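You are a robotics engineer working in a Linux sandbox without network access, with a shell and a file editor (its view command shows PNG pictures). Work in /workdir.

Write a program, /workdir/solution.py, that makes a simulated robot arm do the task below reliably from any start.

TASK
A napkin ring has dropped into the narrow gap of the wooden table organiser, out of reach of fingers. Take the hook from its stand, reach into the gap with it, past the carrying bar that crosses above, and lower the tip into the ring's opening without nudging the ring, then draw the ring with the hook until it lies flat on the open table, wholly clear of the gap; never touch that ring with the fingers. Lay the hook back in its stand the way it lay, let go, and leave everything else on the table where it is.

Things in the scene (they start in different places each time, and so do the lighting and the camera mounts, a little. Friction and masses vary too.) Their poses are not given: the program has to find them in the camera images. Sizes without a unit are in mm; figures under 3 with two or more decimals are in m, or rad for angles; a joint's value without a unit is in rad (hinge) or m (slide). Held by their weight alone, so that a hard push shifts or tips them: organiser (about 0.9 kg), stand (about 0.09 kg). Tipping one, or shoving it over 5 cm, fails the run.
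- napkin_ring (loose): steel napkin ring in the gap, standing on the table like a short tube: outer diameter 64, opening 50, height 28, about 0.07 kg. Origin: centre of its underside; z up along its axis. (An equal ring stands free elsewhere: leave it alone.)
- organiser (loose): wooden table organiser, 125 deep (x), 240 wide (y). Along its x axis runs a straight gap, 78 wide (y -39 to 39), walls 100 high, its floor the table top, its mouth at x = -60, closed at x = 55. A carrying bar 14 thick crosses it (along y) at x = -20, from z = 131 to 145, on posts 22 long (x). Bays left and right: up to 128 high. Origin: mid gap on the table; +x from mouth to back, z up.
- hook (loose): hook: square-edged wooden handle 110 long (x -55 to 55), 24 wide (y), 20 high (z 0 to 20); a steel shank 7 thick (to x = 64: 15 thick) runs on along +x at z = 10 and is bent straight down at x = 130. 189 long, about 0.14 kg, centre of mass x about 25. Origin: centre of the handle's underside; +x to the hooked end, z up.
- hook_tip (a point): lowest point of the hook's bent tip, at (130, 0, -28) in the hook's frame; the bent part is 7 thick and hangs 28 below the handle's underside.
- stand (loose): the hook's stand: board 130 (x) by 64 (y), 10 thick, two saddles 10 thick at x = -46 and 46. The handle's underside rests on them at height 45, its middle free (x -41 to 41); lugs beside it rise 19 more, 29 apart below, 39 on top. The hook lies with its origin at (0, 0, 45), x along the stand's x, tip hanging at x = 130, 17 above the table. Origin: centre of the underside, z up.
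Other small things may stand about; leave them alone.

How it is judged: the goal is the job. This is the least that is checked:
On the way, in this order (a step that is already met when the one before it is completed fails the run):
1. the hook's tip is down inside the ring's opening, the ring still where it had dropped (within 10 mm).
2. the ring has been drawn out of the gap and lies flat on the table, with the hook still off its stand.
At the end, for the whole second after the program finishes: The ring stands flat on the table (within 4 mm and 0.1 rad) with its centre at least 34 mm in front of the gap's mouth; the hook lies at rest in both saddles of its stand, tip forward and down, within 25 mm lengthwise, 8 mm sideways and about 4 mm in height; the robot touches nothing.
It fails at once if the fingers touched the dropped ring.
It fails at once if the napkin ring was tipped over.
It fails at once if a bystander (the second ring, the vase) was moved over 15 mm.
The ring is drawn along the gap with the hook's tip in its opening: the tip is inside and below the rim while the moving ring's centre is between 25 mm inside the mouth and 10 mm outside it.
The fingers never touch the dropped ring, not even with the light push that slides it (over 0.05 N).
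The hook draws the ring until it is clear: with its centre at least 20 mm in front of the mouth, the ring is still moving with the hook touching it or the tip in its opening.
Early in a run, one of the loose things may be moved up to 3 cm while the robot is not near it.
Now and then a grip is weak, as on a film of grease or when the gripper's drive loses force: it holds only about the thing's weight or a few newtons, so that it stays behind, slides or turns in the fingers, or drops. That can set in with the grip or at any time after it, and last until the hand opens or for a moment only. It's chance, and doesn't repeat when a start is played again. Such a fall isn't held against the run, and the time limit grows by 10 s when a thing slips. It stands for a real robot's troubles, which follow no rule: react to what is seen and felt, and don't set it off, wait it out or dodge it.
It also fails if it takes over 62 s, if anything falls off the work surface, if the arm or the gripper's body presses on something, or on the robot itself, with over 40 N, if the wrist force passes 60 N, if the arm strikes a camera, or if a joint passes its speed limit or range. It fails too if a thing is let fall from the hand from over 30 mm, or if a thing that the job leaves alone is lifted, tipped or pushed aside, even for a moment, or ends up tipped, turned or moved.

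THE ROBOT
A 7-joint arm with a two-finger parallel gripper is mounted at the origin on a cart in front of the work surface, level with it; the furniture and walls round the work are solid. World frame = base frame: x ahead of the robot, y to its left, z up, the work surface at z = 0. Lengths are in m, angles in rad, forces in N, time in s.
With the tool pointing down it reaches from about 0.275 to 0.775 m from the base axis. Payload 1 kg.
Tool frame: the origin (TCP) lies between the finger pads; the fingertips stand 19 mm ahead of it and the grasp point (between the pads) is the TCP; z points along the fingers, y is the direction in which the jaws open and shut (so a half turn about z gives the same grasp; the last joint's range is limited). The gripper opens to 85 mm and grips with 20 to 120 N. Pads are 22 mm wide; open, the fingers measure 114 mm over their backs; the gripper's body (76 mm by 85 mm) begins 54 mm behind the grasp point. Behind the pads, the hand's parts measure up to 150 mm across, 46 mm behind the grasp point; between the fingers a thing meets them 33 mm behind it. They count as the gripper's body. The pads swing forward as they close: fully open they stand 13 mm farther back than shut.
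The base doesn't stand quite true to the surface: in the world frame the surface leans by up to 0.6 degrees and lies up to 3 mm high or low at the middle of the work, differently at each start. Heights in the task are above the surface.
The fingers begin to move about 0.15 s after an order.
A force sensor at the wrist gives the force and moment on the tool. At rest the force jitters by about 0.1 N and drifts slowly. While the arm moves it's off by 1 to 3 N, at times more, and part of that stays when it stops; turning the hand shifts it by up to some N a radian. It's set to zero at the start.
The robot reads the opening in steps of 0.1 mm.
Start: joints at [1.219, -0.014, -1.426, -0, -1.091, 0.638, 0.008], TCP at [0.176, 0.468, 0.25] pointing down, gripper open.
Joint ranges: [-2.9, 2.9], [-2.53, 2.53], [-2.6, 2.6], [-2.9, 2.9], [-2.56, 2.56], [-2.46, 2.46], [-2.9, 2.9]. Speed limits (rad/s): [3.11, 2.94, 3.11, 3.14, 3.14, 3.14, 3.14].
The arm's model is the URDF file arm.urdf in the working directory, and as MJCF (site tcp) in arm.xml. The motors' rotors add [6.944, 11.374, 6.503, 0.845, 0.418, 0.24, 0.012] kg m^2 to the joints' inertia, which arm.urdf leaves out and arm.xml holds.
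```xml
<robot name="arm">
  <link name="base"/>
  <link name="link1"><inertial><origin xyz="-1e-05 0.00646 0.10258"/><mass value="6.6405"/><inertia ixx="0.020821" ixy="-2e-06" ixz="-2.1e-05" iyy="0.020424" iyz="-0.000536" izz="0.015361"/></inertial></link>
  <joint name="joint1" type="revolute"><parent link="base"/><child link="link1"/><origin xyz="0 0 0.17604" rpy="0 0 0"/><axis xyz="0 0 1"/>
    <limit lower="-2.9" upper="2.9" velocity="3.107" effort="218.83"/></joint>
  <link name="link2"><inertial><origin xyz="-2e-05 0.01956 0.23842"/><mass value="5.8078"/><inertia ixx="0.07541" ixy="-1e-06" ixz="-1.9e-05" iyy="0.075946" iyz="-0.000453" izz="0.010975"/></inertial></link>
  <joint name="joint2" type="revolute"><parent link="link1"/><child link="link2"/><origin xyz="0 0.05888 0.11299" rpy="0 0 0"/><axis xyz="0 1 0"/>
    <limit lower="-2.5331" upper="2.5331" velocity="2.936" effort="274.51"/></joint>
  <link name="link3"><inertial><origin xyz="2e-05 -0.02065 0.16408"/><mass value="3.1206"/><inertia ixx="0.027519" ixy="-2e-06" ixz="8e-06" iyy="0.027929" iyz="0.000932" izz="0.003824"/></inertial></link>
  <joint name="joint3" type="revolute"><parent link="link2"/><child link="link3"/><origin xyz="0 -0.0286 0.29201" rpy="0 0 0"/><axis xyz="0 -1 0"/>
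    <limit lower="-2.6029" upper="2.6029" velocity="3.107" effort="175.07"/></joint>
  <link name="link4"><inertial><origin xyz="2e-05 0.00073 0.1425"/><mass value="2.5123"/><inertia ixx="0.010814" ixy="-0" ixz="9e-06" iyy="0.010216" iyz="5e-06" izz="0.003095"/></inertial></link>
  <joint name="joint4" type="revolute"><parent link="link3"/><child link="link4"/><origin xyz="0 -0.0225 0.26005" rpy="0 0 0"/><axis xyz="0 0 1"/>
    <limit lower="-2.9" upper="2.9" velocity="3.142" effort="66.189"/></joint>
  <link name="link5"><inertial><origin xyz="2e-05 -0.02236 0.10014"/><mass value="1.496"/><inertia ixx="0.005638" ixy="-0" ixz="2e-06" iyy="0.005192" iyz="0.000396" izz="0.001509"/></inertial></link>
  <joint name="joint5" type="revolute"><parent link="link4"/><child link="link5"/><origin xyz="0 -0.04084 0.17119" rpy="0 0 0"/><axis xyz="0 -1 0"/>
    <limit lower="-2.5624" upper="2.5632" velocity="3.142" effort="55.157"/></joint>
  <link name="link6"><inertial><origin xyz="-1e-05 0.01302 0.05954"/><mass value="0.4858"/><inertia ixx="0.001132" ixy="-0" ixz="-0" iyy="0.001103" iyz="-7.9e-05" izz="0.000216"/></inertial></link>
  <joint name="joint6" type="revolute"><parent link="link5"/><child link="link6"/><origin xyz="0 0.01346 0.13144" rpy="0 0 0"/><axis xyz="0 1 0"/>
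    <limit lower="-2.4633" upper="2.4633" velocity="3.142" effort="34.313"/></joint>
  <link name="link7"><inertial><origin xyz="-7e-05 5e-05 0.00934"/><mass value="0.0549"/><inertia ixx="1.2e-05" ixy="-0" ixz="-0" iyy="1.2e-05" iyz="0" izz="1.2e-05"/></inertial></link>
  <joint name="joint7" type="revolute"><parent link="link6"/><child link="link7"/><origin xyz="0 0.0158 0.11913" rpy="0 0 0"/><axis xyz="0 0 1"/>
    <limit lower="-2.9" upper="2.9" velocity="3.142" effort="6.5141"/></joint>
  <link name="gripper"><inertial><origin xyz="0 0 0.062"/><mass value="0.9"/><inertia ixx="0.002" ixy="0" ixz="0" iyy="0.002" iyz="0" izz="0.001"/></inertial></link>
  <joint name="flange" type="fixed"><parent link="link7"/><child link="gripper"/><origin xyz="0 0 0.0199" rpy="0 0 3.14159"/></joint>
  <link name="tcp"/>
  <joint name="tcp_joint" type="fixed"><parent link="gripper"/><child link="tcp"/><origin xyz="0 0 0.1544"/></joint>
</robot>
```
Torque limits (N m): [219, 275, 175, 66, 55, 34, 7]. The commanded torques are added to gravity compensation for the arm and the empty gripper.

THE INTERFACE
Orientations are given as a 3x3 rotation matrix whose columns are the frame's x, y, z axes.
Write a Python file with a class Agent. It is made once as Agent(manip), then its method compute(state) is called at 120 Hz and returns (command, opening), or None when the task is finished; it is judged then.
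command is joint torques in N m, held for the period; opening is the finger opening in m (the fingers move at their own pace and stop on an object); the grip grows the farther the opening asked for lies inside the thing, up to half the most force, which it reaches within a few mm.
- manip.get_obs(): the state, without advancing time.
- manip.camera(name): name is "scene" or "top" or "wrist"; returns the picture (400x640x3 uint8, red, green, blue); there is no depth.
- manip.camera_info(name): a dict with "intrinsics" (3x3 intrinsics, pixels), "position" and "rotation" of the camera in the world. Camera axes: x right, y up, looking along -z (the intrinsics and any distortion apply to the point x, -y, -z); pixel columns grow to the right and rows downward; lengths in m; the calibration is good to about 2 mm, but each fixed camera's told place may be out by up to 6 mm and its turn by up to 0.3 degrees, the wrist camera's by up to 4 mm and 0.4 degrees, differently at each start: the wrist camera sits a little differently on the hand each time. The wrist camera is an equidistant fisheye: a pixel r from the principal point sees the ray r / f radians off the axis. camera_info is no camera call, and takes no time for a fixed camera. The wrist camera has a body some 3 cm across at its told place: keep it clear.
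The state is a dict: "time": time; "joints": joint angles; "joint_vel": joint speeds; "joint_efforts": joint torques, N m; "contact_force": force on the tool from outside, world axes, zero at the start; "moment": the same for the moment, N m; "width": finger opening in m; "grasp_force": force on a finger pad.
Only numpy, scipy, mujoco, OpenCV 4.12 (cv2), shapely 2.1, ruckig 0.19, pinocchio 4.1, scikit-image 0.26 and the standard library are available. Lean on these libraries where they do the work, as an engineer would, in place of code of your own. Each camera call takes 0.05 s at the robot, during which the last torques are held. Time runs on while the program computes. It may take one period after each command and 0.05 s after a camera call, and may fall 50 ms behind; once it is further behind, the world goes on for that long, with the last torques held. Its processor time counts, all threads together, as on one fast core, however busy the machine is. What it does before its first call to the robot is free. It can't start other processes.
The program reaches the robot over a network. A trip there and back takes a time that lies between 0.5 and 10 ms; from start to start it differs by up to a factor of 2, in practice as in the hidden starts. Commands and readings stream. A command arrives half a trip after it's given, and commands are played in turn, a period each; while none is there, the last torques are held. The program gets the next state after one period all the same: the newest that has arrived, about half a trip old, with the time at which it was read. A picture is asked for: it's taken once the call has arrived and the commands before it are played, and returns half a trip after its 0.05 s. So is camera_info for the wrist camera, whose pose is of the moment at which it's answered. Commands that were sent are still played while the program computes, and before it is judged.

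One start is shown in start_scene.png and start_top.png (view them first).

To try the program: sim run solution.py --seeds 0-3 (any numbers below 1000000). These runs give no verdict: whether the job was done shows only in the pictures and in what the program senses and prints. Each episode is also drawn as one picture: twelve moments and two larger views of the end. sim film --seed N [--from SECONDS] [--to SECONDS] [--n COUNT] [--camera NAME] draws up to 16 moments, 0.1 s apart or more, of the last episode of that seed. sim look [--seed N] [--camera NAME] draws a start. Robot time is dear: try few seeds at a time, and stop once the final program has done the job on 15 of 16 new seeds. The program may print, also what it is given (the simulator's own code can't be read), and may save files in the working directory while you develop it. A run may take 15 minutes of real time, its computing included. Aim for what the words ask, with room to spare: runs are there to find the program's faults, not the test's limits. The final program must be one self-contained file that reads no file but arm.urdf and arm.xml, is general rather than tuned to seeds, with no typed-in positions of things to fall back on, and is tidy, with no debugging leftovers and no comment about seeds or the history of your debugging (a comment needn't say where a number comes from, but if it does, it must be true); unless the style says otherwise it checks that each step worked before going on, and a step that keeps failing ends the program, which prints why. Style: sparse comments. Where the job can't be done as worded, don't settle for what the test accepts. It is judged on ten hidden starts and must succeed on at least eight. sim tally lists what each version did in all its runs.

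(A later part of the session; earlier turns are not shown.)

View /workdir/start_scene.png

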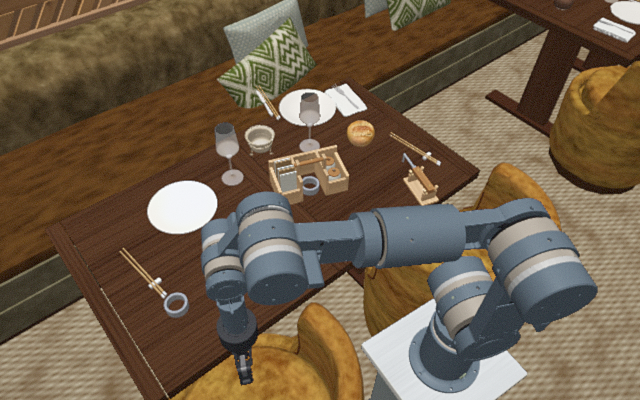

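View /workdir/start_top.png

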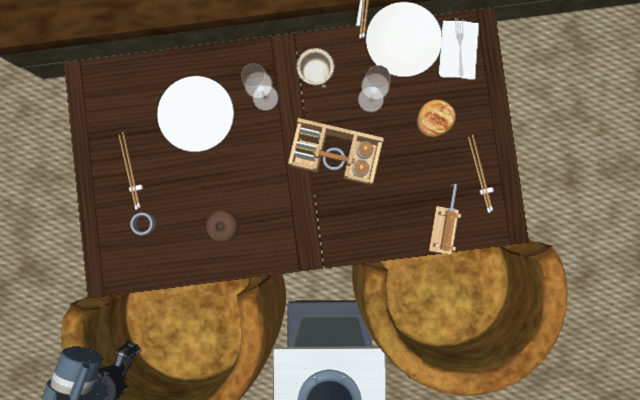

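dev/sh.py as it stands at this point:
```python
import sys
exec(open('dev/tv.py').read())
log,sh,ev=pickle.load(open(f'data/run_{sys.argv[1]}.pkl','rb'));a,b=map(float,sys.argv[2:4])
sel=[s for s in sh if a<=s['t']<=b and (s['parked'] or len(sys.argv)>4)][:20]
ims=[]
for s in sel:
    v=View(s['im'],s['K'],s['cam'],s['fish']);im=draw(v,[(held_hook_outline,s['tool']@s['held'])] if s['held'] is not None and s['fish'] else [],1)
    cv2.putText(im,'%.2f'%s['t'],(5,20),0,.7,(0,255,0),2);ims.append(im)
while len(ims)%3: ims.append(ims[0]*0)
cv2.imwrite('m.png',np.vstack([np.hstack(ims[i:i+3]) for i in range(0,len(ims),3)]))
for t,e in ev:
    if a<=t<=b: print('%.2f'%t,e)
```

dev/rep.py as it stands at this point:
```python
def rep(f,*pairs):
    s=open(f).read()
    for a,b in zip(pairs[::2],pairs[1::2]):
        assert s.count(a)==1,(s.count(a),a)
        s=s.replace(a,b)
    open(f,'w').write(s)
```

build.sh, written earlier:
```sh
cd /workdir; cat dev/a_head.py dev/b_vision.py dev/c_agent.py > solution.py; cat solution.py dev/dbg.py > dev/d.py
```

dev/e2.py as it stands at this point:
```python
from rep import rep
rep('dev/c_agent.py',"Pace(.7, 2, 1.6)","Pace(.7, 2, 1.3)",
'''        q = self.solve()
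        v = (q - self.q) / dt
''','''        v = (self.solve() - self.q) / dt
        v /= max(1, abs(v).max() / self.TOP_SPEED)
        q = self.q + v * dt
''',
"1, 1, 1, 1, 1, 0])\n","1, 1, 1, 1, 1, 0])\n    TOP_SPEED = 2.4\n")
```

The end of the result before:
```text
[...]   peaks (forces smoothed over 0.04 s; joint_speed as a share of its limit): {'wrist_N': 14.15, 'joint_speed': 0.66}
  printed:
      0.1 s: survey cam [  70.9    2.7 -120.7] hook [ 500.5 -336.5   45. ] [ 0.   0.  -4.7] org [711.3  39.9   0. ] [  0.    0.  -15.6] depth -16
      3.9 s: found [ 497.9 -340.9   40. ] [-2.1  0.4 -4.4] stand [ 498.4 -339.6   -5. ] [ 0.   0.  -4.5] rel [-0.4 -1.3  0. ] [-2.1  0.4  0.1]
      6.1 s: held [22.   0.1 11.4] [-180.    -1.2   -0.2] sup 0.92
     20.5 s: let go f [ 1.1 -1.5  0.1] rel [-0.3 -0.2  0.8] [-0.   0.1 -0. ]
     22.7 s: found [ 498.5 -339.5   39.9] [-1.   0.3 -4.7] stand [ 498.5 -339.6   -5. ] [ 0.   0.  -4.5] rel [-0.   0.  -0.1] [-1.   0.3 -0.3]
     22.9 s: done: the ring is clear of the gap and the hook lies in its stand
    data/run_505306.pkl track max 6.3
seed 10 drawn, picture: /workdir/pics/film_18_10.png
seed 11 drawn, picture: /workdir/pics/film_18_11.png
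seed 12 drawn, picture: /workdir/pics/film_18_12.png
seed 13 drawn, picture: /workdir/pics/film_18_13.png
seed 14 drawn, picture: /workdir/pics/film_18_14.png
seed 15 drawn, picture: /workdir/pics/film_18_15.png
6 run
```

```bash
cd /workdir; python dev/sh.py 499957 5 21 | grep -v grip; python - <<'E'
import pickle,glob,numpy as np
np.set_printoptions(precision=1,suppress=True)
for f in ['526110','499604','499957','536704','497433','505306']:
    log,sh,ev=pickle.load(open(f'data/run_{f}.pkl','rb'));print(f,[e for t,e in ev if e.startswith('ring')])
E
sed -n '/^# -* task/,$p' solution.py
```

View /workdir/m.png

View /workdir/pics/film_18_15.png

```text
5.59 held [22.6  0.1 10.2] [180.   -1.5   0.1] sup 0.93
6.28 ring [695.4  56.5   0. ] tip [646.4 317.1  54.9]
8.46 ring [696.1  52.1  -0.6] tip [619.3  73.1  99.1]
10.68 ring [695.5  52.   -1.1] tip [695.9  51.5  41.5]
11.40 ring [695.5  51.9  -1.1] tip [695.3  51.2  11.4]
15.15 ring [579.5  76.   -1.7] tip [567.4  78.2  51.6]
18.18 let go f [-1.9  0.9  7. ] rel [ 0.2 -0.4  1. ] [-0.1 -0.   0.1]
20.32 found [519.1 341.3  42.9] [  0.8  -0.9 -11.3] stand [518.8 341.4  -2.1] [  0.    0.  -11.2] rel [ 0.3 -0.  -0. ] [ 0.8 -0.9 -0.1]
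20.46 ring [579.7  80.5   0. ] 
526110 ['ring [712.8 -34.3   0. ] ', 'ring [712.8 -34.3   0. ] tip [618.  370.9  58.3]', 'ring [713.9 -36.3  -1.7] tip [642.  -16.9  99.2]', 'ring [713.2 -36.5  -2.3] tip [713.6 -36.8  40.4]', 'ring [713.2 -36.6  -2.8] tip [712.9 -37.3  10.1]', 'ring [602.9 -10.7  -2.1] tip [590.5  -7.8  50. ]', 'ring [602.7  -8.5   0. ] ']
499604 ['ring [676.9   4.4   0. ] ', 'ring [676.9   4.4   0. ] tip [ 601.9 -313.9   54. ]', 'ring [684.    4.7  -3. ] tip [609.6  21.7  99.2]', 'ring [685.    4.9  -4.7] tip [683.7   4.2  39. ]', 'ring [685.1   5.1  -5. ] tip [684.7   4.2   7.8]', 'ring [577.8  34.   -6. ] tip [564.9  36.2  47.8]', 'ring [569.9  33.3   0. ] ']
499957 ['ring [695.4  56.5   0. ] ', 'ring [695.4  56.5   0. ] tip [646.4 317.1  54.9]', 'ring [696.1  52.1  -0.6] tip [619.3  73.1  99.1]', 'ring [695.5  52.   -1.1] tip [695.9  51.5  41.5]', 'ring [695.5  51.9  -1.1] tip [695.3  51.2  11.4]', 'ring [579.5  76.   -1.7] tip [567.4  78.2  51.6]', 'ring [579.7  80.5   0. ] ']
536704 ['ring [708.   51.1   0. ] ', 'ring [708.   51.1   0. ] tip [646.1 317.2  56.9]', 'ring [699.7  46.9  -1.9] tip [644.3  57.4  99.3]', 'ring [699.1  47.2  -2.3] tip [699.4  46.6  40. ]', 'ring [699.   47.3  -2.6] tip [698.9  46.4  10.1]', 'ring [597.1  58.7  -2.2] tip [585.2  60.4  50. ]', 'ring [605.6  62.5   0. ] ']
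497433 ['ring [705.1  -8.    0. ] ', 'ring [705.1  -8.    0. ] tip [ 632.5 -300.9   57. ]', 'ring [707.5 -14.1  -1.1] tip [635.7 -27.   99.2]', 'ring [707.1 -14.4  -1.9] tip [707.3 -13.5  40.9]', 'ring [707.1 -14.5  -2.2] tip [706.8 -13.5  10.4]', 'ring [598.  -40.6  -2.4] tip [585.6 -44.1  50.5]', 'ring [596.1 -34.3   0. ] ']
505306 ['ring [696.5  44.8   0. ] ', 'ring [696.5  44.8   0. ] tip [ 627.9 -350.9   52.1]', 'ring [695.1  42.6  -4. ] tip [634.5  61.2  99.1]', 'ring [695.7  42.3  -4.9] tip [694.8  42.   38. ]', 'ring [695.8  42.2  -5.1] tip [695.4  41.4   7.6]', 'ring [594.9  70.   -5.3] tip [582.1  72.7  47.7]', 'ring [595.9  72.2   0. ] ']
# ---------------------------------------------------------------- task

TIP, AXIS = mm(130, 0, -28), mm(z=10)
HOOK_ENDS = np.array([TIP, mm(-55), mm(55)])
SEAT = pose(mm(z=45))
MOUTH, RIM = -60 * MM, 28 * MM
TIP_PLAY = 21.5 * MM
ORGANISER_ZONE = box(MOUTH, -.12, .065, .12).buffer(20 * MM)
DOWN = pose(rotvec=np.pi * X)

CARRY_HEIGHT = 95 * MM
DRAW_TIP_HEIGHT = 12 * MM
DRAW_TO, CLEAR_AT = MOUTH - 62 * MM, MOUTH - 46 * MM
LOOK_PITCH = -.38
PROPPED_PITCH = -np.arctan2(28, 185)
RIGHTING_ROLL = np.radians(55)
WIDE, AJAR, SHUT = 85 * MM, 42 * MM, 8 * MM
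MAX_SETBACKS = 6

PLANAR = np.array([.01, .01, 0, 0, 0, .1])
SPATIAL = np.array([.01, .01, .01, .2, .1, .1])
IN_JAWS = np.array([.01, .001, .01, 0, .2, .005])


def about_axis(rotvec):
    """A turn of the hook about the middle of its handle."""
    return pose(AXIS) @ pose(rotvec=rotvec) @ pose(-AXIS)


def roll_of(hook):
    return np.arctan2(hook[2, 1], hook[2, 2])


def quarter_turns(hook):
    """How far the hook is rolled from upright, in quarter turns."""
    return int(round(roll_of(hook) / (np.pi / 2)))


def around(yaw, spread, step=.06):
    return yaw + np.arange(-spread, spread + step / 2, step)


def best_of(fits):
    return max(fits, key=lambda f: f.evidence)


def hook_candidates(view, floor, reach, yaws):
    """Fits for each way the hook may lie near a point on the table, or on the stand there."""
    def rolls(*degrees):
        return [about_axis(np.radians(d) * X) for d in degrees]

    lies = {45 * MM: rolls(0, 45, -45, 90, -90, 180),
            10 * MM: [about_axis(PROPPED_PITCH * Y)] + [pose(mm(z=-8)) @ r for r in rolls(90, -90, 180)]}
    fits = []
    for height, ways in lies.items():
        found = search(view, HOOK_PLAN, floor + height * Z, reach, yaws)
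        fits += [fit([view], hook_outline, found.pose @ way, SPATIAL) for way in ways]
    return fits


class Setback(Exception):
    """A step did not work."""


class Slip(Setback):
    """The hook moved in the fingers or left them."""


def require(condition, reason):
    if not condition:
        raise Setback(reason)


class Agent:
    def __init__(self, manip):
        self.manip = manip
        self.state = manip.get_obs()
        self.arm = Arm(self.state["joints"])
        self.opening, self.parked, self.dt = WIDE, False, DT
        self.lenses, self.cameras = {}, {}
        self.hook = self.stand = self.organiser = self.ring = None
        self.held = None               # the hook's pose in the tool frame, while it is held
        self.grip = self.marks = None  # how the hook looked in the jaws when they shut
        self.grip_width = None
        self.hook_taken = self.gap_measured = self.ring_clear = False
        self.task = self.work()

    def compute(self, state):
        self.dt = DT if self.parked else max(state["time"] - self.state["time"], DT)
        self.state, self.parked = state, False
        try:
            next(self.task)
        except StopIteration:
            return None
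        torque = self.arm.torque(state, self.dt)
        return np.zeros(7) if self.parked else torque, self.opening

    def say(self, text):
        print(f"{self.state['time']:5.1f} s: {text}")

    @property
    def tool(self):
        return self.arm.tool(self.state["joints"])

    # ---- the job

    def work(self):
        for _ in range(MAX_SETBACKS):
            try:
                yield from self.attempt()
                self.say("done: the ring is clear of the gap and the hook lies in its stand")
                return
            except Slip as slip:
                self.say(f"{slip}; gripping it anew")
                yield from self.set_down()
            except Setback as setback:
                self.say(setback)
        if self.held is not None:
            yield from self.set_down()
        self.say(f"stopping unfinished after {MAX_SETBACKS} setbacks, listed above")

    def attempt(self):
        if self.hook is None:
            yield from self.survey()
        for _ in range(4):
            if self.held is None:
                yield from self.find_hook()
                if self.ring_clear and self.hook_seated() and (yield from self.confirm_ring()):
                    return
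                yield from self.pick_up()
            if not self.ring_clear and not self.held_turns():
                yield from self.draw_ring()
            yield from self.lay_back()
        raise Setback("the hook does not settle in its stand")

    def survey(self):
        tool = self.tool
        for name in ("top", "wrist"):
            info = self.manip.camera_info(name)
            camera = pose(info["position"])
            camera[:3, :3] = np.asarray(info["rotation"]) * [1, -1, -1]
            self.lenses[name] = np.asarray(info["intrinsics"])
            self.cameras[name] = inv(tool) @ camera if name == "wrist" else camera
        pads = fit([(yield from self.look())], open_pads_outline, tool, [.003] * 3 + [0] * 3)
        if pads.support > .7:
            self.cameras["wrist"] = inv(pads.pose) @ tool @ self.cameras["wrist"]

        view = yield from self.look("top")
        below_camera = view.camera[:3, 3] * [1, 1, 0]
        self.locate_gap(view, below_camera, .4, around(0, .9))
        found = search(view, HOOK_PLAN, apply(SEAT, below_camera), .5, around(0, .9),
                       lambda places: norm(places - self.organiser[:3, 3], axis=-1) > .18)
        require(found.support > .5, "the hook is not to be seen")
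        self.hook = fit([view], hook_outline, found.pose, PLANAR, (3, 2, 2)).pose
        self.stand = self.hook @ inv(SEAT)

    def pick_up(self):
        hook = self.hook
        grasp = self.choose_grasp()
        self.opening = AJAR
        yield from self.move((raised(grasp, 70 * MM), FREE), (raised(grasp, 25 * MM), CARRY),
                             (grasp, FINE), force=9)
        require(self.tool[2, 3] - grasp[2, 3] < 10 * MM, "the fingers met something above the handle")
        self.opening, self.hook_taken = SHUT, True
        yield from self.wait(1, lambda: self.state["grasp_force"] > 45)
        yield from self.wait(.1)
        self.grip_width = self.state["width"]

        # Shutting the jaws centres the handle and squares it to the pads.
        along = apply(inv(self.arm.goal) @ hook, AXIS) * [1, 0, 1]
        self.held = pose(along) @ DOWN @ pose(rotvec=quarter_turns(hook) * np.pi / 2 * X) @ pose(-AXIS)
        if not 17 * MM < self.grip_width < 27 * MM:
            yield from self.let_go()
            raise Setback("the fingers did not shut on the handle")
        view = yield from self.look()
        self.grip = self.see_grip(view)
        self.marks = self.see_marks(view)
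        if self.grip.support < .5:
            raise Slip("the hook is not seen in the fingers")
        yield from self.move((raised(self.arm.goal, 10 * MM), FINE))
        self.check_grip((yield from self.look()))

    def choose_grasp(self):
        """The grasp nearest the centre of mass that keeps the hand off everything else."""
        hook = self.hook @ about_axis(-quarter_turns(self.hook) * np.pi / 2 * X)
        for x in (22, 16, 8, 0, 30, -10, -20, -35):
            grasp = hook @ pose(mm(x, 0, 10)) @ DOWN
            fingertips = apply(grasp, np.array([mm(a, b, 19) for a in (-11, 11) for b in (-27, 0, 27)]))
            lack = self.surface(grasp) + 4 * MM - fingertips[:, 2].min()
            grasp = grasp @ pose(-max(lack, 0) * Z)
            by_stand, by_gap = (apply(inv(T), grasp[:3, 3]) for T in (self.stand, self.organiser))
            on_saddle = abs(by_stand[1]) < 60 * MM and 25 * MM < abs(by_stand[0]) < 67 * MM
            on_organiser = abs(by_gap[1]) < .19 and MOUTH - 43 * MM < by_gap[0] < .12
            on_ring = norm(fingertips[:, :2] - self.ring[:2, 3], axis=1).min() < 52 * MM
            if not (on_saddle or on_organiser or on_ring):
                return grasp
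        raise Setback("there is no room for the fingers on the handle")

    def draw_ring(self):
        if not self.gap_measured:
            yield from self.carry(self.carried(self.stand))
            self.check_grip((yield from self.look()))
            view = yield from self.look("top")
            self.locate_gap(view, self.organiser[:3, 3] * [1, 1, 0], .06,
                            around(heading(self.organiser), .4))

        # Tilted up, the wrist camera sees the ring from outside the gap.
        outside = min(self.ring_depth() - 70 * MM, MOUTH - 25 * MM)
        yield from self.carry(self.over_gap(outside), self.over_gap(outside) @ pose(rotvec=-LOOK_PITCH * Y))
        ring = self.locate_ring((yield from self.look()), self.ring, 60 * MM)
        if not self.gap_measured:
            offset = ring[:3, 3] - self.ring[:3, 3]
            require(norm(offset[:2]) < 20 * MM, "the ring has moved since the overhead picture")
            self.organiser, self.gap_measured = pose(offset) @ self.organiser, True
        self.ring = ring
        if self.ring_depth() < CLEAR_AT:
            self.ring_clear = True
            return

        yield from self.move((self.over_gap(outside), CARRY),
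                             (self.tip_at(self.ring[:3, 3], RIM + 14 * MM), FINE), force=12, watch=True)
        view = yield from self.look()
        self.check_grip(view)
        self.ring = self.locate_ring(view, self.ring, 20 * MM)
        require(self.tip_offset() < 12 * MM, "the tip is not over the ring's opening")
        yield from self.move((self.tip_at(self.ring[:3, 3], DRAW_TIP_HEIGHT), FINE), force=5)
        view = yield from self.look()
        self.check_grip(view)
        self.ring = self.locate_ring(view, self.ring, 20 * MM)
        require(self.tip_offset() < 12 * MM and self.tip()[2] < self.ring[2, 3] + RIM - 8 * MM,
                "the tip is not down in the ring")

        against_ring = self.ring[:3, 3] - TIP_PLAY * self.organiser[:3, 0]
        drawn = apply(self.organiser, (DRAW_TO - TIP_PLAY) * X)
        try:
            yield from self.move((self.tip_at(against_ring, DRAW_TIP_HEIGHT), FINE),
                                 (self.tip_at(drawn, DRAW_TIP_HEIGHT), FINE), force=8, watch=True)
        finally:
            depth = apply(inv(self.organiser), self.tip())[0] + TIP_PLAY
            self.ring = pose(min(depth - self.ring_depth(), 0) * self.organiser[:3, 0]) @ self.ring
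        free = self.tip() + 10 * MM * self.organiser[:3, 0]
        yield from self.move((self.tip_at(free, DRAW_TIP_HEIGHT), FINE),
                             (self.tip_at(free, RIM + 25 * MM), FINE))
        view = yield from self.look()
        self.ring = self.locate_ring(view, self.ring, 60 * MM)
        self.ring_clear = self.ring_depth() < CLEAR_AT
        self.check_grip(view)
        require(self.ring_clear, "the ring did not follow the hook out of the gap")

    def lay_back(self):
        yield from self.carry(self.beside_stand(70 * MM))
        beside = yield from self.look()
        self.check_grip(beside)
        self.locate_stand([beside], 45 * MM)
        yield from self.carry(self.carried(self.stand))
        above = yield from self.look()
        self.check_grip(above)
        self.locate_stand([beside, above], 0)

        # A hook picked up off its side is laid in aslant, and the saddles roll it upright.
        turns = self.held_turns()
        roll = np.sign(turns) * (abs(turns) * np.pi / 2 - RIGHTING_ROLL)
        seat = self.seat_pose(roll)
        if turns:
            yield from self.move((raised(seat, 40 * MM), CARRY), watch=True)
        yield from self.move((raised(seat, 6 * MM), FINE), (raised(seat, .5 * MM), TOUCH), force=6)
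        require(self.tool[2, 3] - seat[2, 3] < (12 if turns else 5) * MM,
                "the hook met the stand above its saddles")
        yield from self.let_go()

    def set_down(self):
        """Lower a slipping hook into the stand if that is below, else onto the table, and let go."""
        if not self.hook_gone():
            seen = self.see_grip((yield from self.look()))
            self.held, self.grip = seen.pose if seen.support > .5 else self.held, None
            hook = self.tool @ self.held
            by_stand = apply(inv(self.stand), hook[:3, 3])
            start, legs = self.arm.goal, []
            if abs(by_stand[1]) < 14 * MM and abs(by_stand[0]) < 35 * MM:
                rest = self.seat_pose(roll_of(hook))
            elif abs(by_stand[1]) < 90 * MM and abs(by_stand[0]) < .2:
                start = raised(start, 25 * MM)
                legs.append((start, CARRY))
                rest = self.table_pose(self.beside_stand(100 * MM))
            else:
                rest = self.table_pose(start)
            height = max(start[2, 3] - rest[2, 3], 0)
            if norm(rest[:2, 3] - start[:2, 3]) > 6 * MM:
                legs.append((raised(rest, height), CARRY))
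            legs += [(raised(rest, min(height, 18 * MM)), BRISK), (rest, TOUCH)]
            yield from self.move(*legs, force=12, until=self.hook_gone)
        yield from self.let_go()

    def let_go(self):
        self.hook = self.tool @ self.held
        self.held = self.grip = None
        self.opening = AJAR
        yield from self.wait(1, lambda: self.state["width"] > AJAR - 4 * MM)
        yield from self.move((self.arm.goal @ pose(mm(z=-35)), CARRY))

    # ---- where to put the tool

    def surface(self, T):
        """Table height under a pose, from the heights of the stand and the ring."""
        known = np.array([self.stand[:3, 3], self.ring[:3, 3]])
        return np.average(known[:, 2], weights=1 / (norm(known[:, :2] - T[:2, 3], axis=1) + .01))

    def held_turns(self):
        return quarter_turns(DOWN @ self.held)

    def tip(self):
        return apply(self.tool @ self.held, TIP)

    def tip_offset(self):
        return norm(self.tip()[:2] - self.ring[:2, 3])

    def ring_depth(self):
        return apply(inv(self.organiser), self.ring[:3, 3])[0]

    def tip_at(self, point, height):
        tip = pose([*point[:2], self.ring[2, 3] + height], heading(self.organiser) * Z)
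        return tip @ pose(-TIP) @ inv(self.held)

    def over_gap(self, x):
        return self.tip_at(apply(self.organiser, x * X), CARRY_HEIGHT - 38 * MM)

    def carried(self, place):
        """The tool pose that carries the hook level over a place."""
        hook = pose([*place[:2, 3], self.surface(place) + CARRY_HEIGHT], heading(place) * Z)
        roll = self.held_turns() * np.pi / 2
        return hook @ pose(rotvec=roll * X) @ pose(-AXIS) @ inv(self.held)

    def seat_pose(self, roll):
        rise = 12 * MM * abs(np.sin(roll)) + 10 * MM * (abs(np.cos(roll)) - 1)
        back = min(24 * MM - inv(self.held)[0, 3], 0)
        return self.stand @ SEAT @ pose([back, 0, rise]) @ about_axis(roll * X) @ inv(self.held)

    def beside_stand(self, distance):
        """A carrying pose on the organiser's side of the stand, well short of the organiser."""
        side = np.sign(apply(inv(self.stand), self.organiser[:3, 3])[1])
        tool = self.carried(self.stand @ pose([-20 * MM, side * distance, 0]))
        x, y, _ = apply(inv(self.organiser) @ tool @ self.held, TIP)
        back = max(x - (MOUTH - 35 * MM), 0) if abs(y) < .165 else 0
        return pose(-back * self.organiser[:3, 0]) @ tool

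    def table_pose(self, above):
        """The tool pose below another that rests the hook on the table, its tip off the ring's rim."""
        if self.held_turns():
            lean, height = 0, 24 * MM
        else:
            sag = -np.arcsin((DOWN @ self.held)[2, 0])
            lean = np.clip(PROPPED_PITCH - sag, -.5, PROPPED_PITCH)
            x, _, z = inv(self.held)[:3, 3]
            height = max(z - (x + 55 * MM) * np.sin(PROPPED_PITCH), 24 * MM)
        tool = pose([*above[:2, 3], self.surface(above) + height], heading(above) * Z)
        tool = tool @ pose(rotvec=lean * Y) @ DOWN
        away = (apply(tool @ self.held, TIP) - self.ring[:3, 3]) * [1, 1, 0]
        if 15 * MM < norm(away) < 42 * MM:
            tool[:3, 3] += unit(away) * (15 if norm(away) < 26 * MM else 42) * MM - away
        return tool

    # ---- seeing

    def look(self, name="wrist"):
        """Come to rest and take a picture; the joints' friction holds the arm meanwhile."""
        yield from self.wait(.06)
        yield from self.wait(.3, lambda: abs(self.state["joint_vel"]).max() < .012)
        self.parked = True
        yield
        self.parked = True
        return self.picture(name)

    def picture(self, name="wrist"):
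        wrist = name == "wrist"
        camera = self.tool @ self.cameras[name] if wrist else self.cameras[name]
        return View(self.manip.camera(name), self.lenses[name], camera, wrist)

    def locate_gap(self, view, centre, reach, yaws):
        found = search(view, ORGANISER_PLAN, centre, reach, yaws)
        require(found.support > .6, "the organiser is not to be seen")
        organiser = fit([view], organiser_outline, found.pose, PLANAR, (3, 2, 2)).pose
        self.ring = self.locate_ring(view, organiser @ pose(MOUTH * X), .11,
                                     lambda places: abs(apply(inv(organiser), places)[..., 1]) < 50 * MM)
        self.organiser = organiser

    def locate_ring(self, view, near, reach, allowed=None):
        found = search(view, RING_PLAN, near[:3, 3], reach, allowed=allowed)
        depth, least = (.003, .35) if view.fisheye else (0, .7)
        ring = fit([view], ring_outline, found.pose, [.01, .01, depth, 0, 0, 0], (4, 3, 2, 2))
        require(found.support > .25 and ring.support > least, "the ring is not to be seen")
        return ring.pose

    def confirm_ring(self):
        """Check from overhead that the ring is still clear of the gap."""
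        organiser, ring = self.organiser, self.ring
        view = yield from self.look("top")
        try:
            self.locate_gap(view, organiser[:3, 3] * [1, 1, 0], 30 * MM, [heading(organiser)])
        except Setback:
            return True
        self.ring_clear = self.ring_depth() < CLEAR_AT
        self.ring = organiser @ inv(self.organiser) @ self.ring
        self.organiser = organiser
        return self.ring_clear

    def locate_stand(self, views, reach):
        guess = self.stand
        if reach:
            guess = search(views[0], STAND_PLAN, guess[:3, 3], reach, around(heading(guess), .36)).pose
        stand = fit(views, stand_outline, guess, PLANAR)
        require(stand.support > .45, "the stand is not to be seen")
        self.stand = stand.pose

    def find_hook(self):
        """Look at the hook from two places, and tell how it lies."""
        def viewpoint(x, y, height):
            return pose([*self.hook[:2, 3], height], heading(self.hook) * Z) @ pose(mm(x, y)) @ DOWN

        if self.arm.goal[2, 3] < .08:
            yield from self.move((raised(self.arm.goal, .11 - self.arm.goal[2, 3]), FREE))
        self.opening = WIDE
        floor = self.hook[:3, 3] * [1, 1, 0] + self.surface(self.hook) * Z
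        for height, reach, spread in ((.21, .09, .9), (.32, .18, 1.5)):
            yield from self.move((viewpoint(0, 0, height), FREE))
            views = [(yield from self.look())]
            fits = hook_candidates(views[0], floor, reach, around(heading(self.hook), spread))
            if best_of(fits).support > .6:
                break
        else:
            raise Setback("the hook is not to be seen")
        self.hook = best_of(fits).pose

        yield from self.move((viewpoint(15, -45 * np.sign(self.hook[1, 3]), .165), FREE))
        views.append((yield from self.look()))
        hook = best_of(fit(views, hook_outline, f.pose, SPATIAL) for f in fits)
        require(hook.support > .6, "the two pictures of the hook disagree")
        self.hook = hook.pose
        if not self.hook_taken:
            self.stand = level(self.hook) @ inv(SEAT)
        if norm(self.hook[:2, 3] - self.stand[:2, 3]) < 60 * MM:
            self.locate_stand(views, 45 * MM)

    def hook_seated(self):
        offset = inv(self.stand @ SEAT) @ self.hook
        ends = apply(offset, HOOK_ENDS[1:]) - HOOK_ENDS[1:]
        return np.all(abs(ends) < mm(10, 5, 4)) and offset[2, 2] > np.cos(.15)

    def see_grip(self, view):
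        """The hook's pose in the tool frame, as a wrist picture shows it."""
        tool = view.camera @ inv(self.cameras["wrist"])
        outline = hook_outline if self.held_turns() else held_hook_outline
        seen = fit([view], outline, tool @ self.held, IN_JAWS, (8, 4, 2, 2))
        if self.grip and seen.support < self.grip.support - .12:
            slips = [pose(mm(x, 0, z), pitch * Y) for x, z, pitch in (
                (12, 0, 0), (-12, 0, 0), (0, 12, 0), (0, 0, .3), (0, 0, -.3), (0, 0, .7), (0, 0, -.7))]
            seen = best_of([seen] + [fit([view], outline, tool @ slip @ self.held, IN_JAWS, (12, 8, 4, 2, 2))
                                     for slip in slips])
        return seen._replace(pose=inv(tool) @ seen.pose)

    def check_grip(self, view):
        seen = self.see_grip(view)
        if seen.support < .5:
            raise Slip("the hook is no longer seen in the fingers")
        moved = norm(apply(seen.pose, HOOK_ENDS) - apply(self.grip.pose, HOOK_ENDS), axis=1).max()
        marks_moved = abs(self.see_marks(view) - self.marks).max() > 1.3
        if moved > 11 * MM or (marks_moved and not self.held_turns()):
            self.held = seen.pose
            raise Slip(f"the hook has shifted about {moved / MM:.0f} mm in the fingers")

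    def see_marks(self, view):
        return grip_marks(view, view.camera @ inv(self.cameras["wrist"]) @ self.grip.pose)

    def hook_gone(self):
        return self.state["width"] < self.grip_width - 3 * MM

    def feel_grip(self):
        if self.hook_gone():
            raise Slip("the hook has left the fingers")
        if self.state["grasp_force"] < 15:
            raise Slip("the grip on the hook has lost its force")

    # ---- moving

    def wait(self, seconds, done=lambda: False):
        end = self.state["time"] + seconds
        while self.state["time"] < end and not done():
            yield

    def move(self, *legs, force=20, watch=False, until=lambda: False):
        """Follow (pose, pace) legs; stop early on contact, and when a held hook slips."""
        path = Path(self.arm.goal, legs)
        resting_force = self.state["contact_force"].copy()
        t = last_picture = 0
        while t < path.duration:
            if norm(self.state["contact_force"] - resting_force) > force or until():
                yield from self.brake(path, t, 6)
                return
            try:
                if self.grip:
                    self.feel_grip()
                if watch and last_picture + .3 < t < path.duration - .2:
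                    last_picture = t
                    self.check_grip(self.picture())
            except Slip:
                yield from self.brake(path, t, 2)
                raise
            t += self.dt
            self.arm.goal = path.at(t)
            yield

    def brake(self, path, t, deceleration):
        speed = norm(path.at(t + DT)[:3, 3] - path.at(t)[:3, 3]) / DT
        spin = norm(turn_between(path.at(t), path.at(t + DT))) / DT
        for rate in np.linspace(1, 0, 2 + int((speed + .3 * spin) / deceleration / DT))[1:]:
            t += rate * self.dt
            self.arm.goal = path.at(t)
            yield

    def carry(self, *targets):
        """Carry the hook to the first target round the organiser's front, then through the others."""
        start = self.carried(self.arm.goal @ self.held)
        ends = [(T, apply(inv(self.organiser) @ T @ self.held, TIP)) for T in (start, targets[0])]
        corners = []
        if LineString([tip[:2] for _, tip in ends]).intersects(ORGANISER_ZONE):
            corners = [pose(self.organiser[:3, :3] @ ([MOUTH - 35 * MM, np.clip(y, -.19, .19), z] - tip)) @ T
                       for T, tip in ends for x, y, z in [tip] if x > MOUTH - 24 * MM]
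        yield from self.move(*((T, CARRY) for T in (start, *corners, *targets)), force=14, watch=True)
        require(norm(self.arm.goal[:3, 3] - targets[-1][:3, 3]) < 2 * MM, "the hook ran into something")
```

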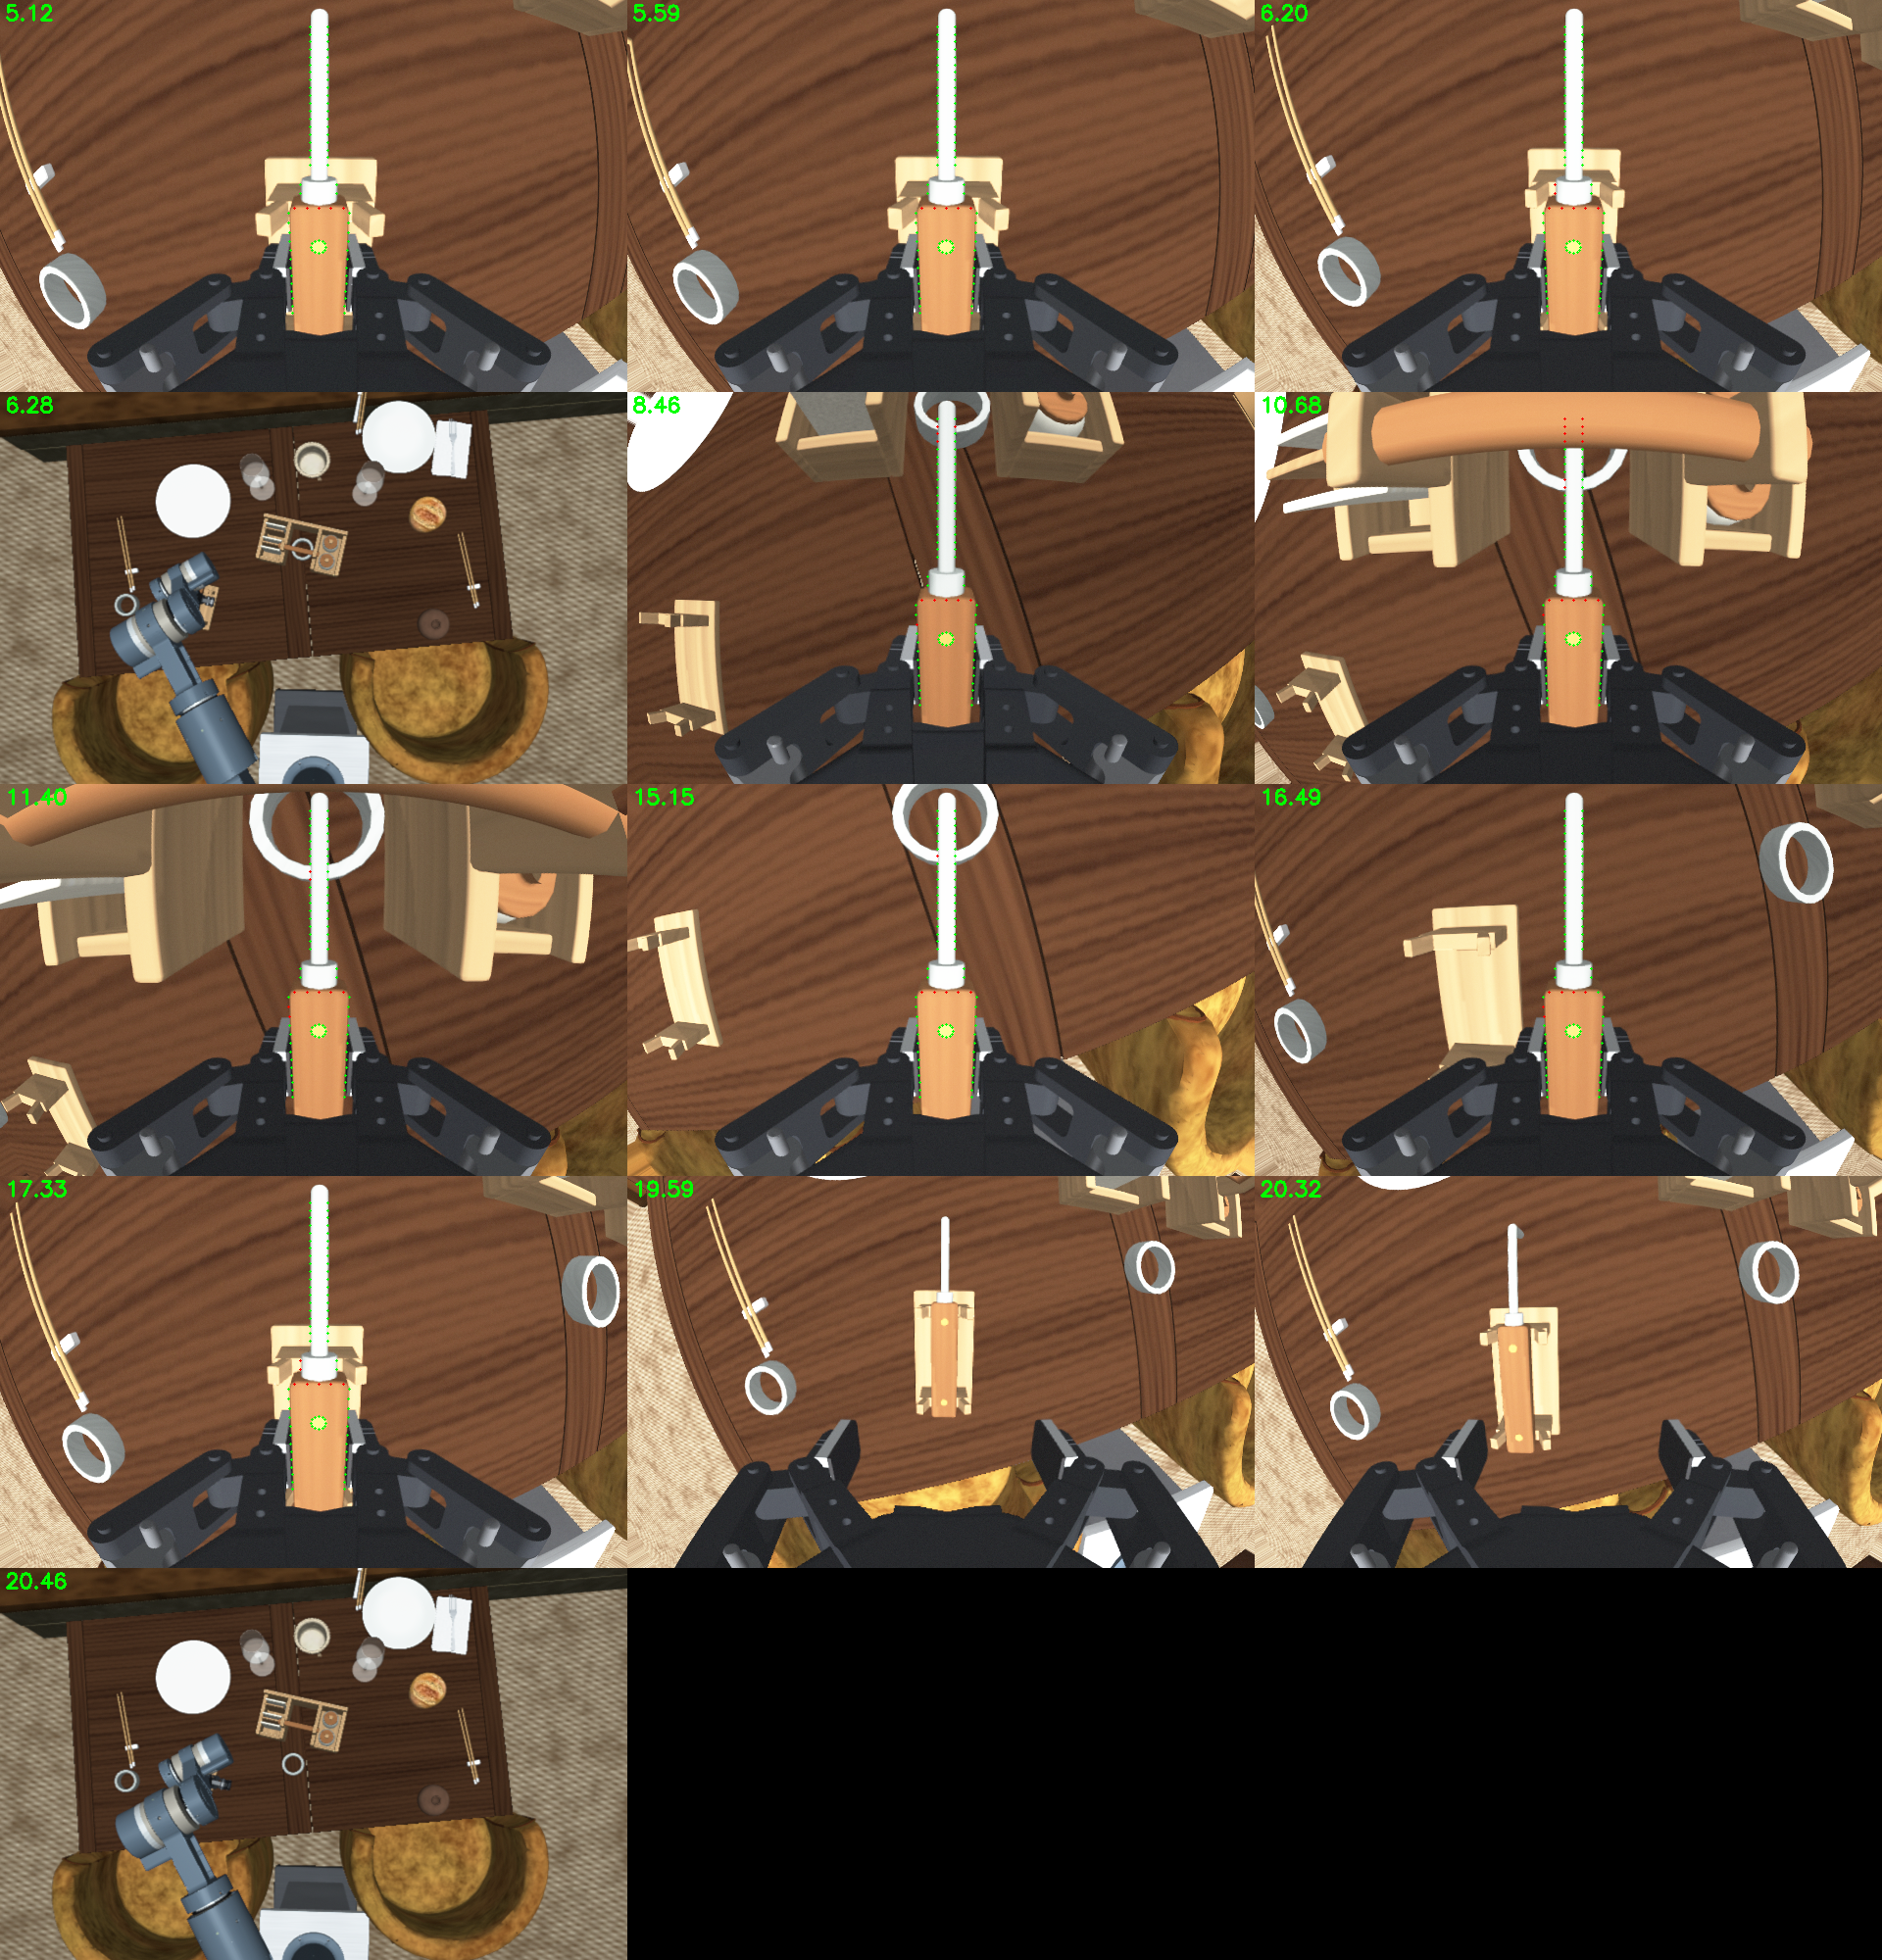

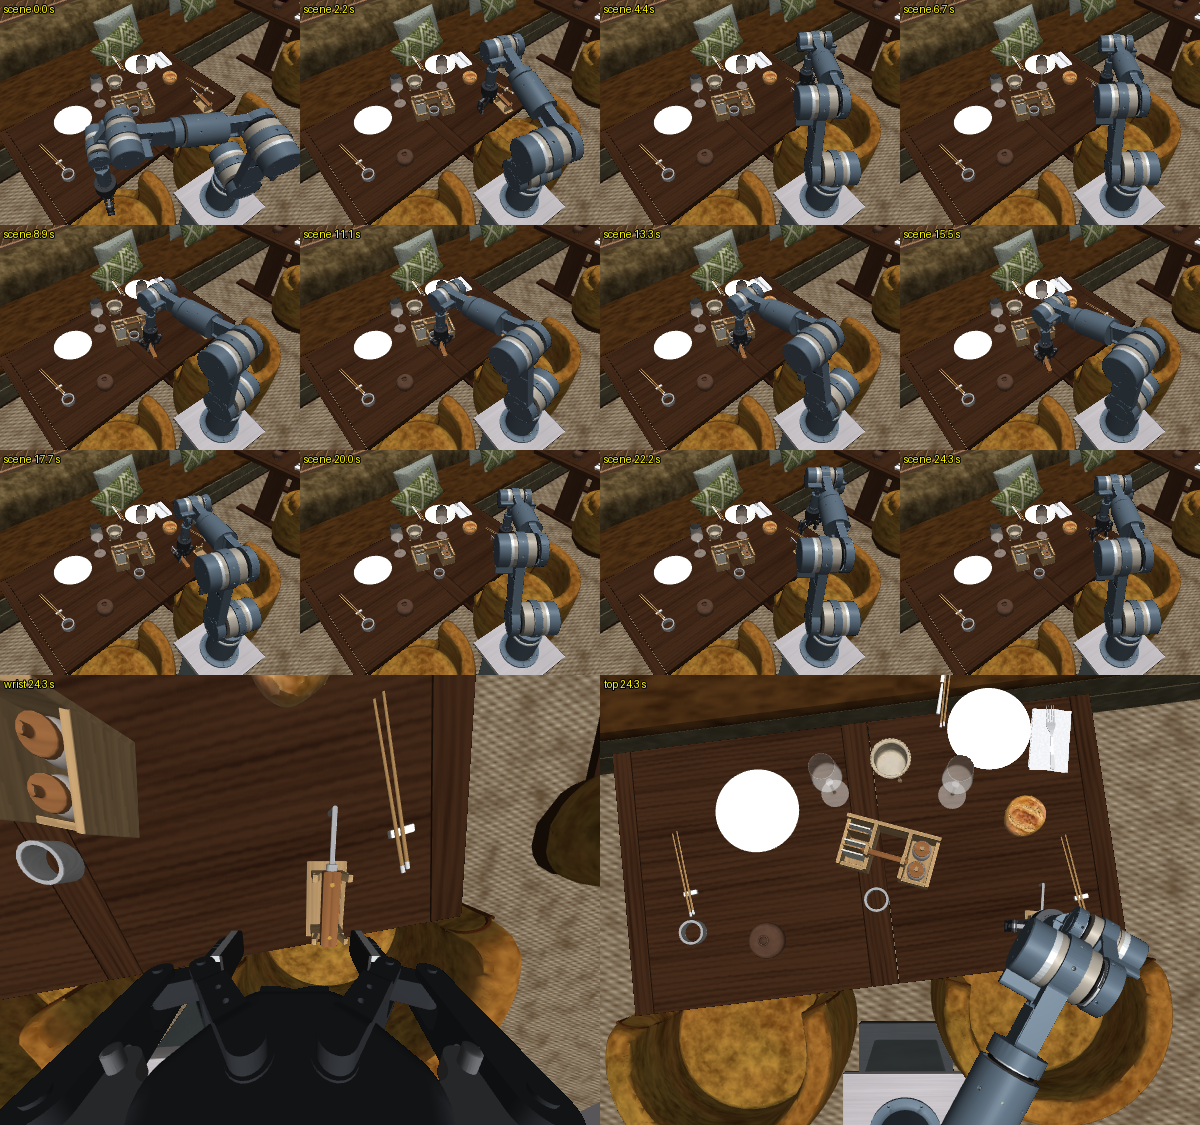

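```bash
cd /workdir; cat > dev/e8.py <<'E'
from rep import rep
s=open('dev/c_agent.py').read()
def between(a,b): return s[s.index(a):s.index(b)]
rep('dev/c_agent.py',
between("    def draw_ring","    def lay_back"),'''    def draw_ring(self):
        yield from self.face_gap()
        self.ring_clear = self.ring_depth() < CLEAR_AT
        if not self.ring_clear:
            yield from self.hook_ring()
            yield from self.pull_ring()

    def face_gap(self):
        """Bring the hook before the gap and measure where the ring stands."""
        if not self.gap_measured:
            yield from self.carry(self.carried(self.stand))
            self.check_grip((yield from self.look()))
            view = yield from self.look("top")
            self.locate_gap(view, self.organiser[:3, 3] * [1, 1, 0], .06,
                            around(heading(self.organiser), .4))

        # Tilted up, the wrist camera sees the ring from outside the gap.
        yield from self.carry(self.before_gap(), self.before_gap() @ pose(rotvec=LOOK_TILT * Y))
        view = yield from self.look()
        self.check_grip(view)
        ring = self.locate_ring(view, self.ring, 60 * MM)
        if not self.gap_measured:
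            offset = ring[:3, 3] - self.ring[:3, 3]
            require(norm(offset[:2]) < 20 * MM, "the ring has moved since the overhead picture")
            self.organiser, self.gap_measured = pose(offset) @ self.organiser, True
        self.ring = ring

    def hook_ring(self):
        # Aiming short in a deep-lying ring keeps the hand off the organiser.
        aim = self.ring[:3, 3] - np.clip(self.ring_depth(), 0, 10 * MM) * self.organiser[:3, 0]
        yield from self.move((self.before_gap(), CARRY), (self.tip_at(aim, RIM + 14 * MM), FINE),
                             force=12, watch=True)
        self.check_grip((yield from self.look()))
        require(self.tip_offset() < 14 * MM, "the tip is not over the ring's opening")
        yield from self.move((self.tip_at(aim, DRAW_TIP_HEIGHT), FINE), force=5)
        view = yield from self.look()
        self.check_grip(view)
        self.ring = self.locate_ring(view, self.ring, 15 * MM)
        require(self.tip_offset() < 17 * MM and self.tip()[2] < self.ring[2, 3] + RIM - 8 * MM,
                "the tip is not down in the ring")

    def pull_ring(self):
        inward = self.organiser[:3, 0]
        against_ring = self.ring[:3, 3] - TIP_PLAY * inward
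        drawn = apply(self.organiser, (DRAW_TO - TIP_PLAY) * X)
        try:
            yield from self.move((self.tip_at(against_ring, DRAW_TIP_HEIGHT), FINE),
                                 (self.tip_at(drawn, DRAW_TIP_HEIGHT), FINE), force=8, watch=True)
        finally:
            depth = apply(inv(self.organiser), self.tip())[0] + TIP_PLAY
            self.ring = pose(min(depth - self.ring_depth(), 0) * inward) @ self.ring
        free = self.tip() + 12 * MM * inward
        yield from self.move((self.tip_at(free, DRAW_TIP_HEIGHT), FINE),
                             (self.tip_at(free, RIM + 25 * MM), FINE))
        view = yield from self.look()
        self.ring = self.locate_ring(view, self.ring, 60 * MM)
        self.ring_clear = self.ring_depth() < CLEAR_AT
        self.check_grip(view)
        require(self.ring_clear, "the ring did not follow the hook out of the gap")

''',
"LOOK_PITCH = -.38","LOOK_TILT = .45",
'''    def over_gap(self, x):
''','''    def before_gap(self):
        x = min(self.ring_depth() - 70 * MM, MOUTH - 25 * MM)
''',
between("    def set_down","    def let_go"),'''    def set_down(self):
        """Lower a slipping hook into the stand if that is below, else onto the table, and let go."""
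        if not self.hook_gone():
            seen = self.see_grip((yield from self.look()))
            self.grip = None
            if seen.support > .5:
                self.held = seen.pose
            hook = self.tool @ self.held
            along, aside, _ = abs(apply(inv(self.stand), hook[:3, 3]))
            over_stand = aside < 14 * MM and along < 35 * MM
            start, legs = self.arm.goal, []
            if over_stand:
                rest = self.seat_pose(roll_of(hook))
            elif aside < 90 * MM and along < .2:
                start = raised(start, 25 * MM)
                legs.append((start, CARRY))
                rest = self.table_pose(self.beside_stand(100 * MM))
            else:
                rest = self.table_pose(start)
            height = max(start[2, 3] - rest[2, 3], 0)
            if norm(rest[:2, 3] - start[:2, 3]) > 6 * MM:
                legs.append((raised(rest, height), CARRY))
            legs += [(raised(rest, min(height, 18 * MM)), BRISK), (rest, TOUCH)]
            yield from self.move(*legs, force=10, until=self.hook_gone)

            # If only one end has landed, pressing on turns the hook flat in the fingers.
            if not over_stand and self.tool[2, 3] > rest[2, 3] + 8 * MM:
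                yield from self.move((raised(rest, 2 * MM), TOUCH), force=15, until=self.hook_gone)
        yield from self.let_go()

''',
'''            lean = np.clip(PROPPED_PITCH - sag, -.5, PROPPED_PITCH)
''','''            depth, side, _ = apply(inv(self.organiser), above[:3, 3])
            room_for_camera = MOUTH - depth if abs(side) < .2 else np.inf
            most = np.interp(room_for_camera, [.09, .17], [PROPPED_PITCH, .5])
            lean = np.clip(PROPPED_PITCH - sag, -.5, most)
''',
'''        """Check from overhead that the ring is still clear of the gap."""
        organiser, ring = self.organiser, self.ring
''','''        """Whether the ring is still clear; if it is hidden from overhead, the last sighting stands."""
        organiser = self.organiser
''',
'''        except Setback:
            return True
''','''        except Setback:
            return self.ring_clear
''')
E
PYTHONPATH=dev python dev/e8.py; sh dev/build.sh
cat > dev/inj2.py <<'E'

_A2=Agent
class Agent(_A2):
    turns=[.55,-.55]
    def survey(s):
        yield from super().survey()
        d=pose(mm(-24,18));s.hook=d@s.hook;s.stand=d@s.stand
        d=pose(mm(20,-22));s.organiser=d@s.organiser;s.ring=d@s.ring
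    def lay_back(s):
        s.stand=pose(mm(21,21))@s.stand@pose(rotvec=.15*Z)
        yield from super().lay_back()
    def choose_grasp(s):
        g=super().choose_grasp()
        s.a=s.turns.pop(0) if s.turns else 0
        if s.a: g=raised(g,.003)@pose(mm(-6 if s.a<0 else 0),-s.a*Y)
        return g
    def pick_up(s):
        if not s.turns:
            yield from super().pick_up(); return
        hook=s.hook;g=s.choose_grasp();s.opening=AJAR
        yield from s.move((raised(g,.07),FREE),(g,FINE),force=9)
        s.opening,s.hook_taken=SHUT,True
        yield from s.wait(.6);s.grip_width=s.state['width']
        s.held=inv(s.arm.goal)@hook;true=s.held
        yield from s.move((raised(s.arm.goal,.06),CARRY))
        T=s.before_gap()@pose();T=raised(s.organiser@pose(mm(-200,100,0))@DOWN,.11)
        yield from s.move((pose(T[:3,3]-s.arm.goal[:3,3])@s.arm.goal,CARRY),(T,CARRY))
        s.held=inv(pose(mm(22,0,10))@DOWN);s.grip=Fit(s.held,.92);s.marks=np.zeros(2)
        s.say('TRUE '+_sh(inv(true)))
        try: s.check_grip((yield from s.look()))
        finally: s.say('SEEN '+_sh(inv(s.held)))
E
cat dev/d.py dev/inj2.py > dev/i4.py; sim run dev/i4.py --seeds 16 | cut -c1-170
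```

```text
seed 16: ran (42.79 s, 1.25 s of it while the program computed)
  peaks (forces smoothed over 0.04 s; joint_speed as a share of its limit): {'wrist_N': 13.79, 'joint_speed': 0.55}
  printed:
      0.1 s: ring [685.9 -12.7   0. ] 
      0.1 s: survey cam [  73.7   -0.1 -120.8] hook [463.5 332.6  45. ] [ 0.   0.  10.4] org [702.9 -12.9   0. ] [ 0.   0.  -5.3] depth -17
      2.8 s: found [467.2 337.1  45.6] [ 0.5 -0.2 10. ] stand [467.5 336.7   0.6] [ 0.  0. 10.] rel [-0.2  0.4  0. ] [ 0.5 -0.2  0. ]
      8.4 s: TRUE [22.  0. 13.] [180.   31.5   0. ]
      8.5 s: SEEN [26.2  0.1 15.4] [180.   30.9  -0.1]
      8.5 s: the hook has shifted about 54 mm in the fingers; gripping it anew
      9.7 s: let go f [2.8 1.6 9.2] rel [  -0.2 -255.7  -33. ] [ -0.1 -16.6 -15.4]
     12.1 s: found [516.   84.8   9.8] [ 0.6 -9.1 -5.5] stand [467.5 336.7   0.6] [ 0.  0. 10.] rel [   3.8 -256.5  -35.8] [  0.6  -9.1 -15.6]
     17.1 s: TRUE [16.5  0.  14.9] [180.  -31.5   0. ]
     17.2 s: SEEN [15.4  0.1 20.3] [180.  -28.1   0.1]
     17.2 s: the hook has shifted about 66 mm in the fingers; gripping it anew
     19.1 s: let go f [-2.   1.6  3.5] rel [   4.1 -256.9  -31.7] [ -0.1   4.6 -15.4]
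     21.8 s: found [518.3  83.8  10.2] [ 0.3 -8.4 -5.2] stand [467.5 336.7   0.6] [ 0.  0. 10.] rel [   5.9 -258.   -35.4] [  0.3  -8.4 -15.2]
     24.1 s: held [22.3  0.2 12.1] [180.   -1.8   0.2] sup 0.91
     26.4 s: ring [685.9 -12.6   0. ] tip [595.4 359.3  57.5]
     29.3 s: ring [691.3  -8.1  -0.8] tip [622.3  -5.2 107.4]
     32.0 s: ring [690.2  -7.7  -0.4] tip [691.1  -8.9  11.6]
     35.5 s: ring [588.7   1.2  -0.3] tip [577.7   3.4  52.3]
     39.1 s: let go f [-2.5 -1.   8.6] rel [ 0.1 -0.4  1.1] [-0.1  0.   0.1]
     41.2 s: found [468.2 336.6  46. ] [1.3 0.1 9.9] stand [467.6 336.7   0.6] [ 0.   0.  10.1] rel [ 0.5 -0.2  0.4] [ 1.3  0.1 -0.2]
     41.4 s: ring [584.   -3.5   0. ] 
     41.4 s: done: the ring is clear of the gap and the hook lies in its stand
    data/run_502338.pkl track max 4.1
seed 16 drawn, picture: /workdir/pics/film_19_16.png
1 run
```

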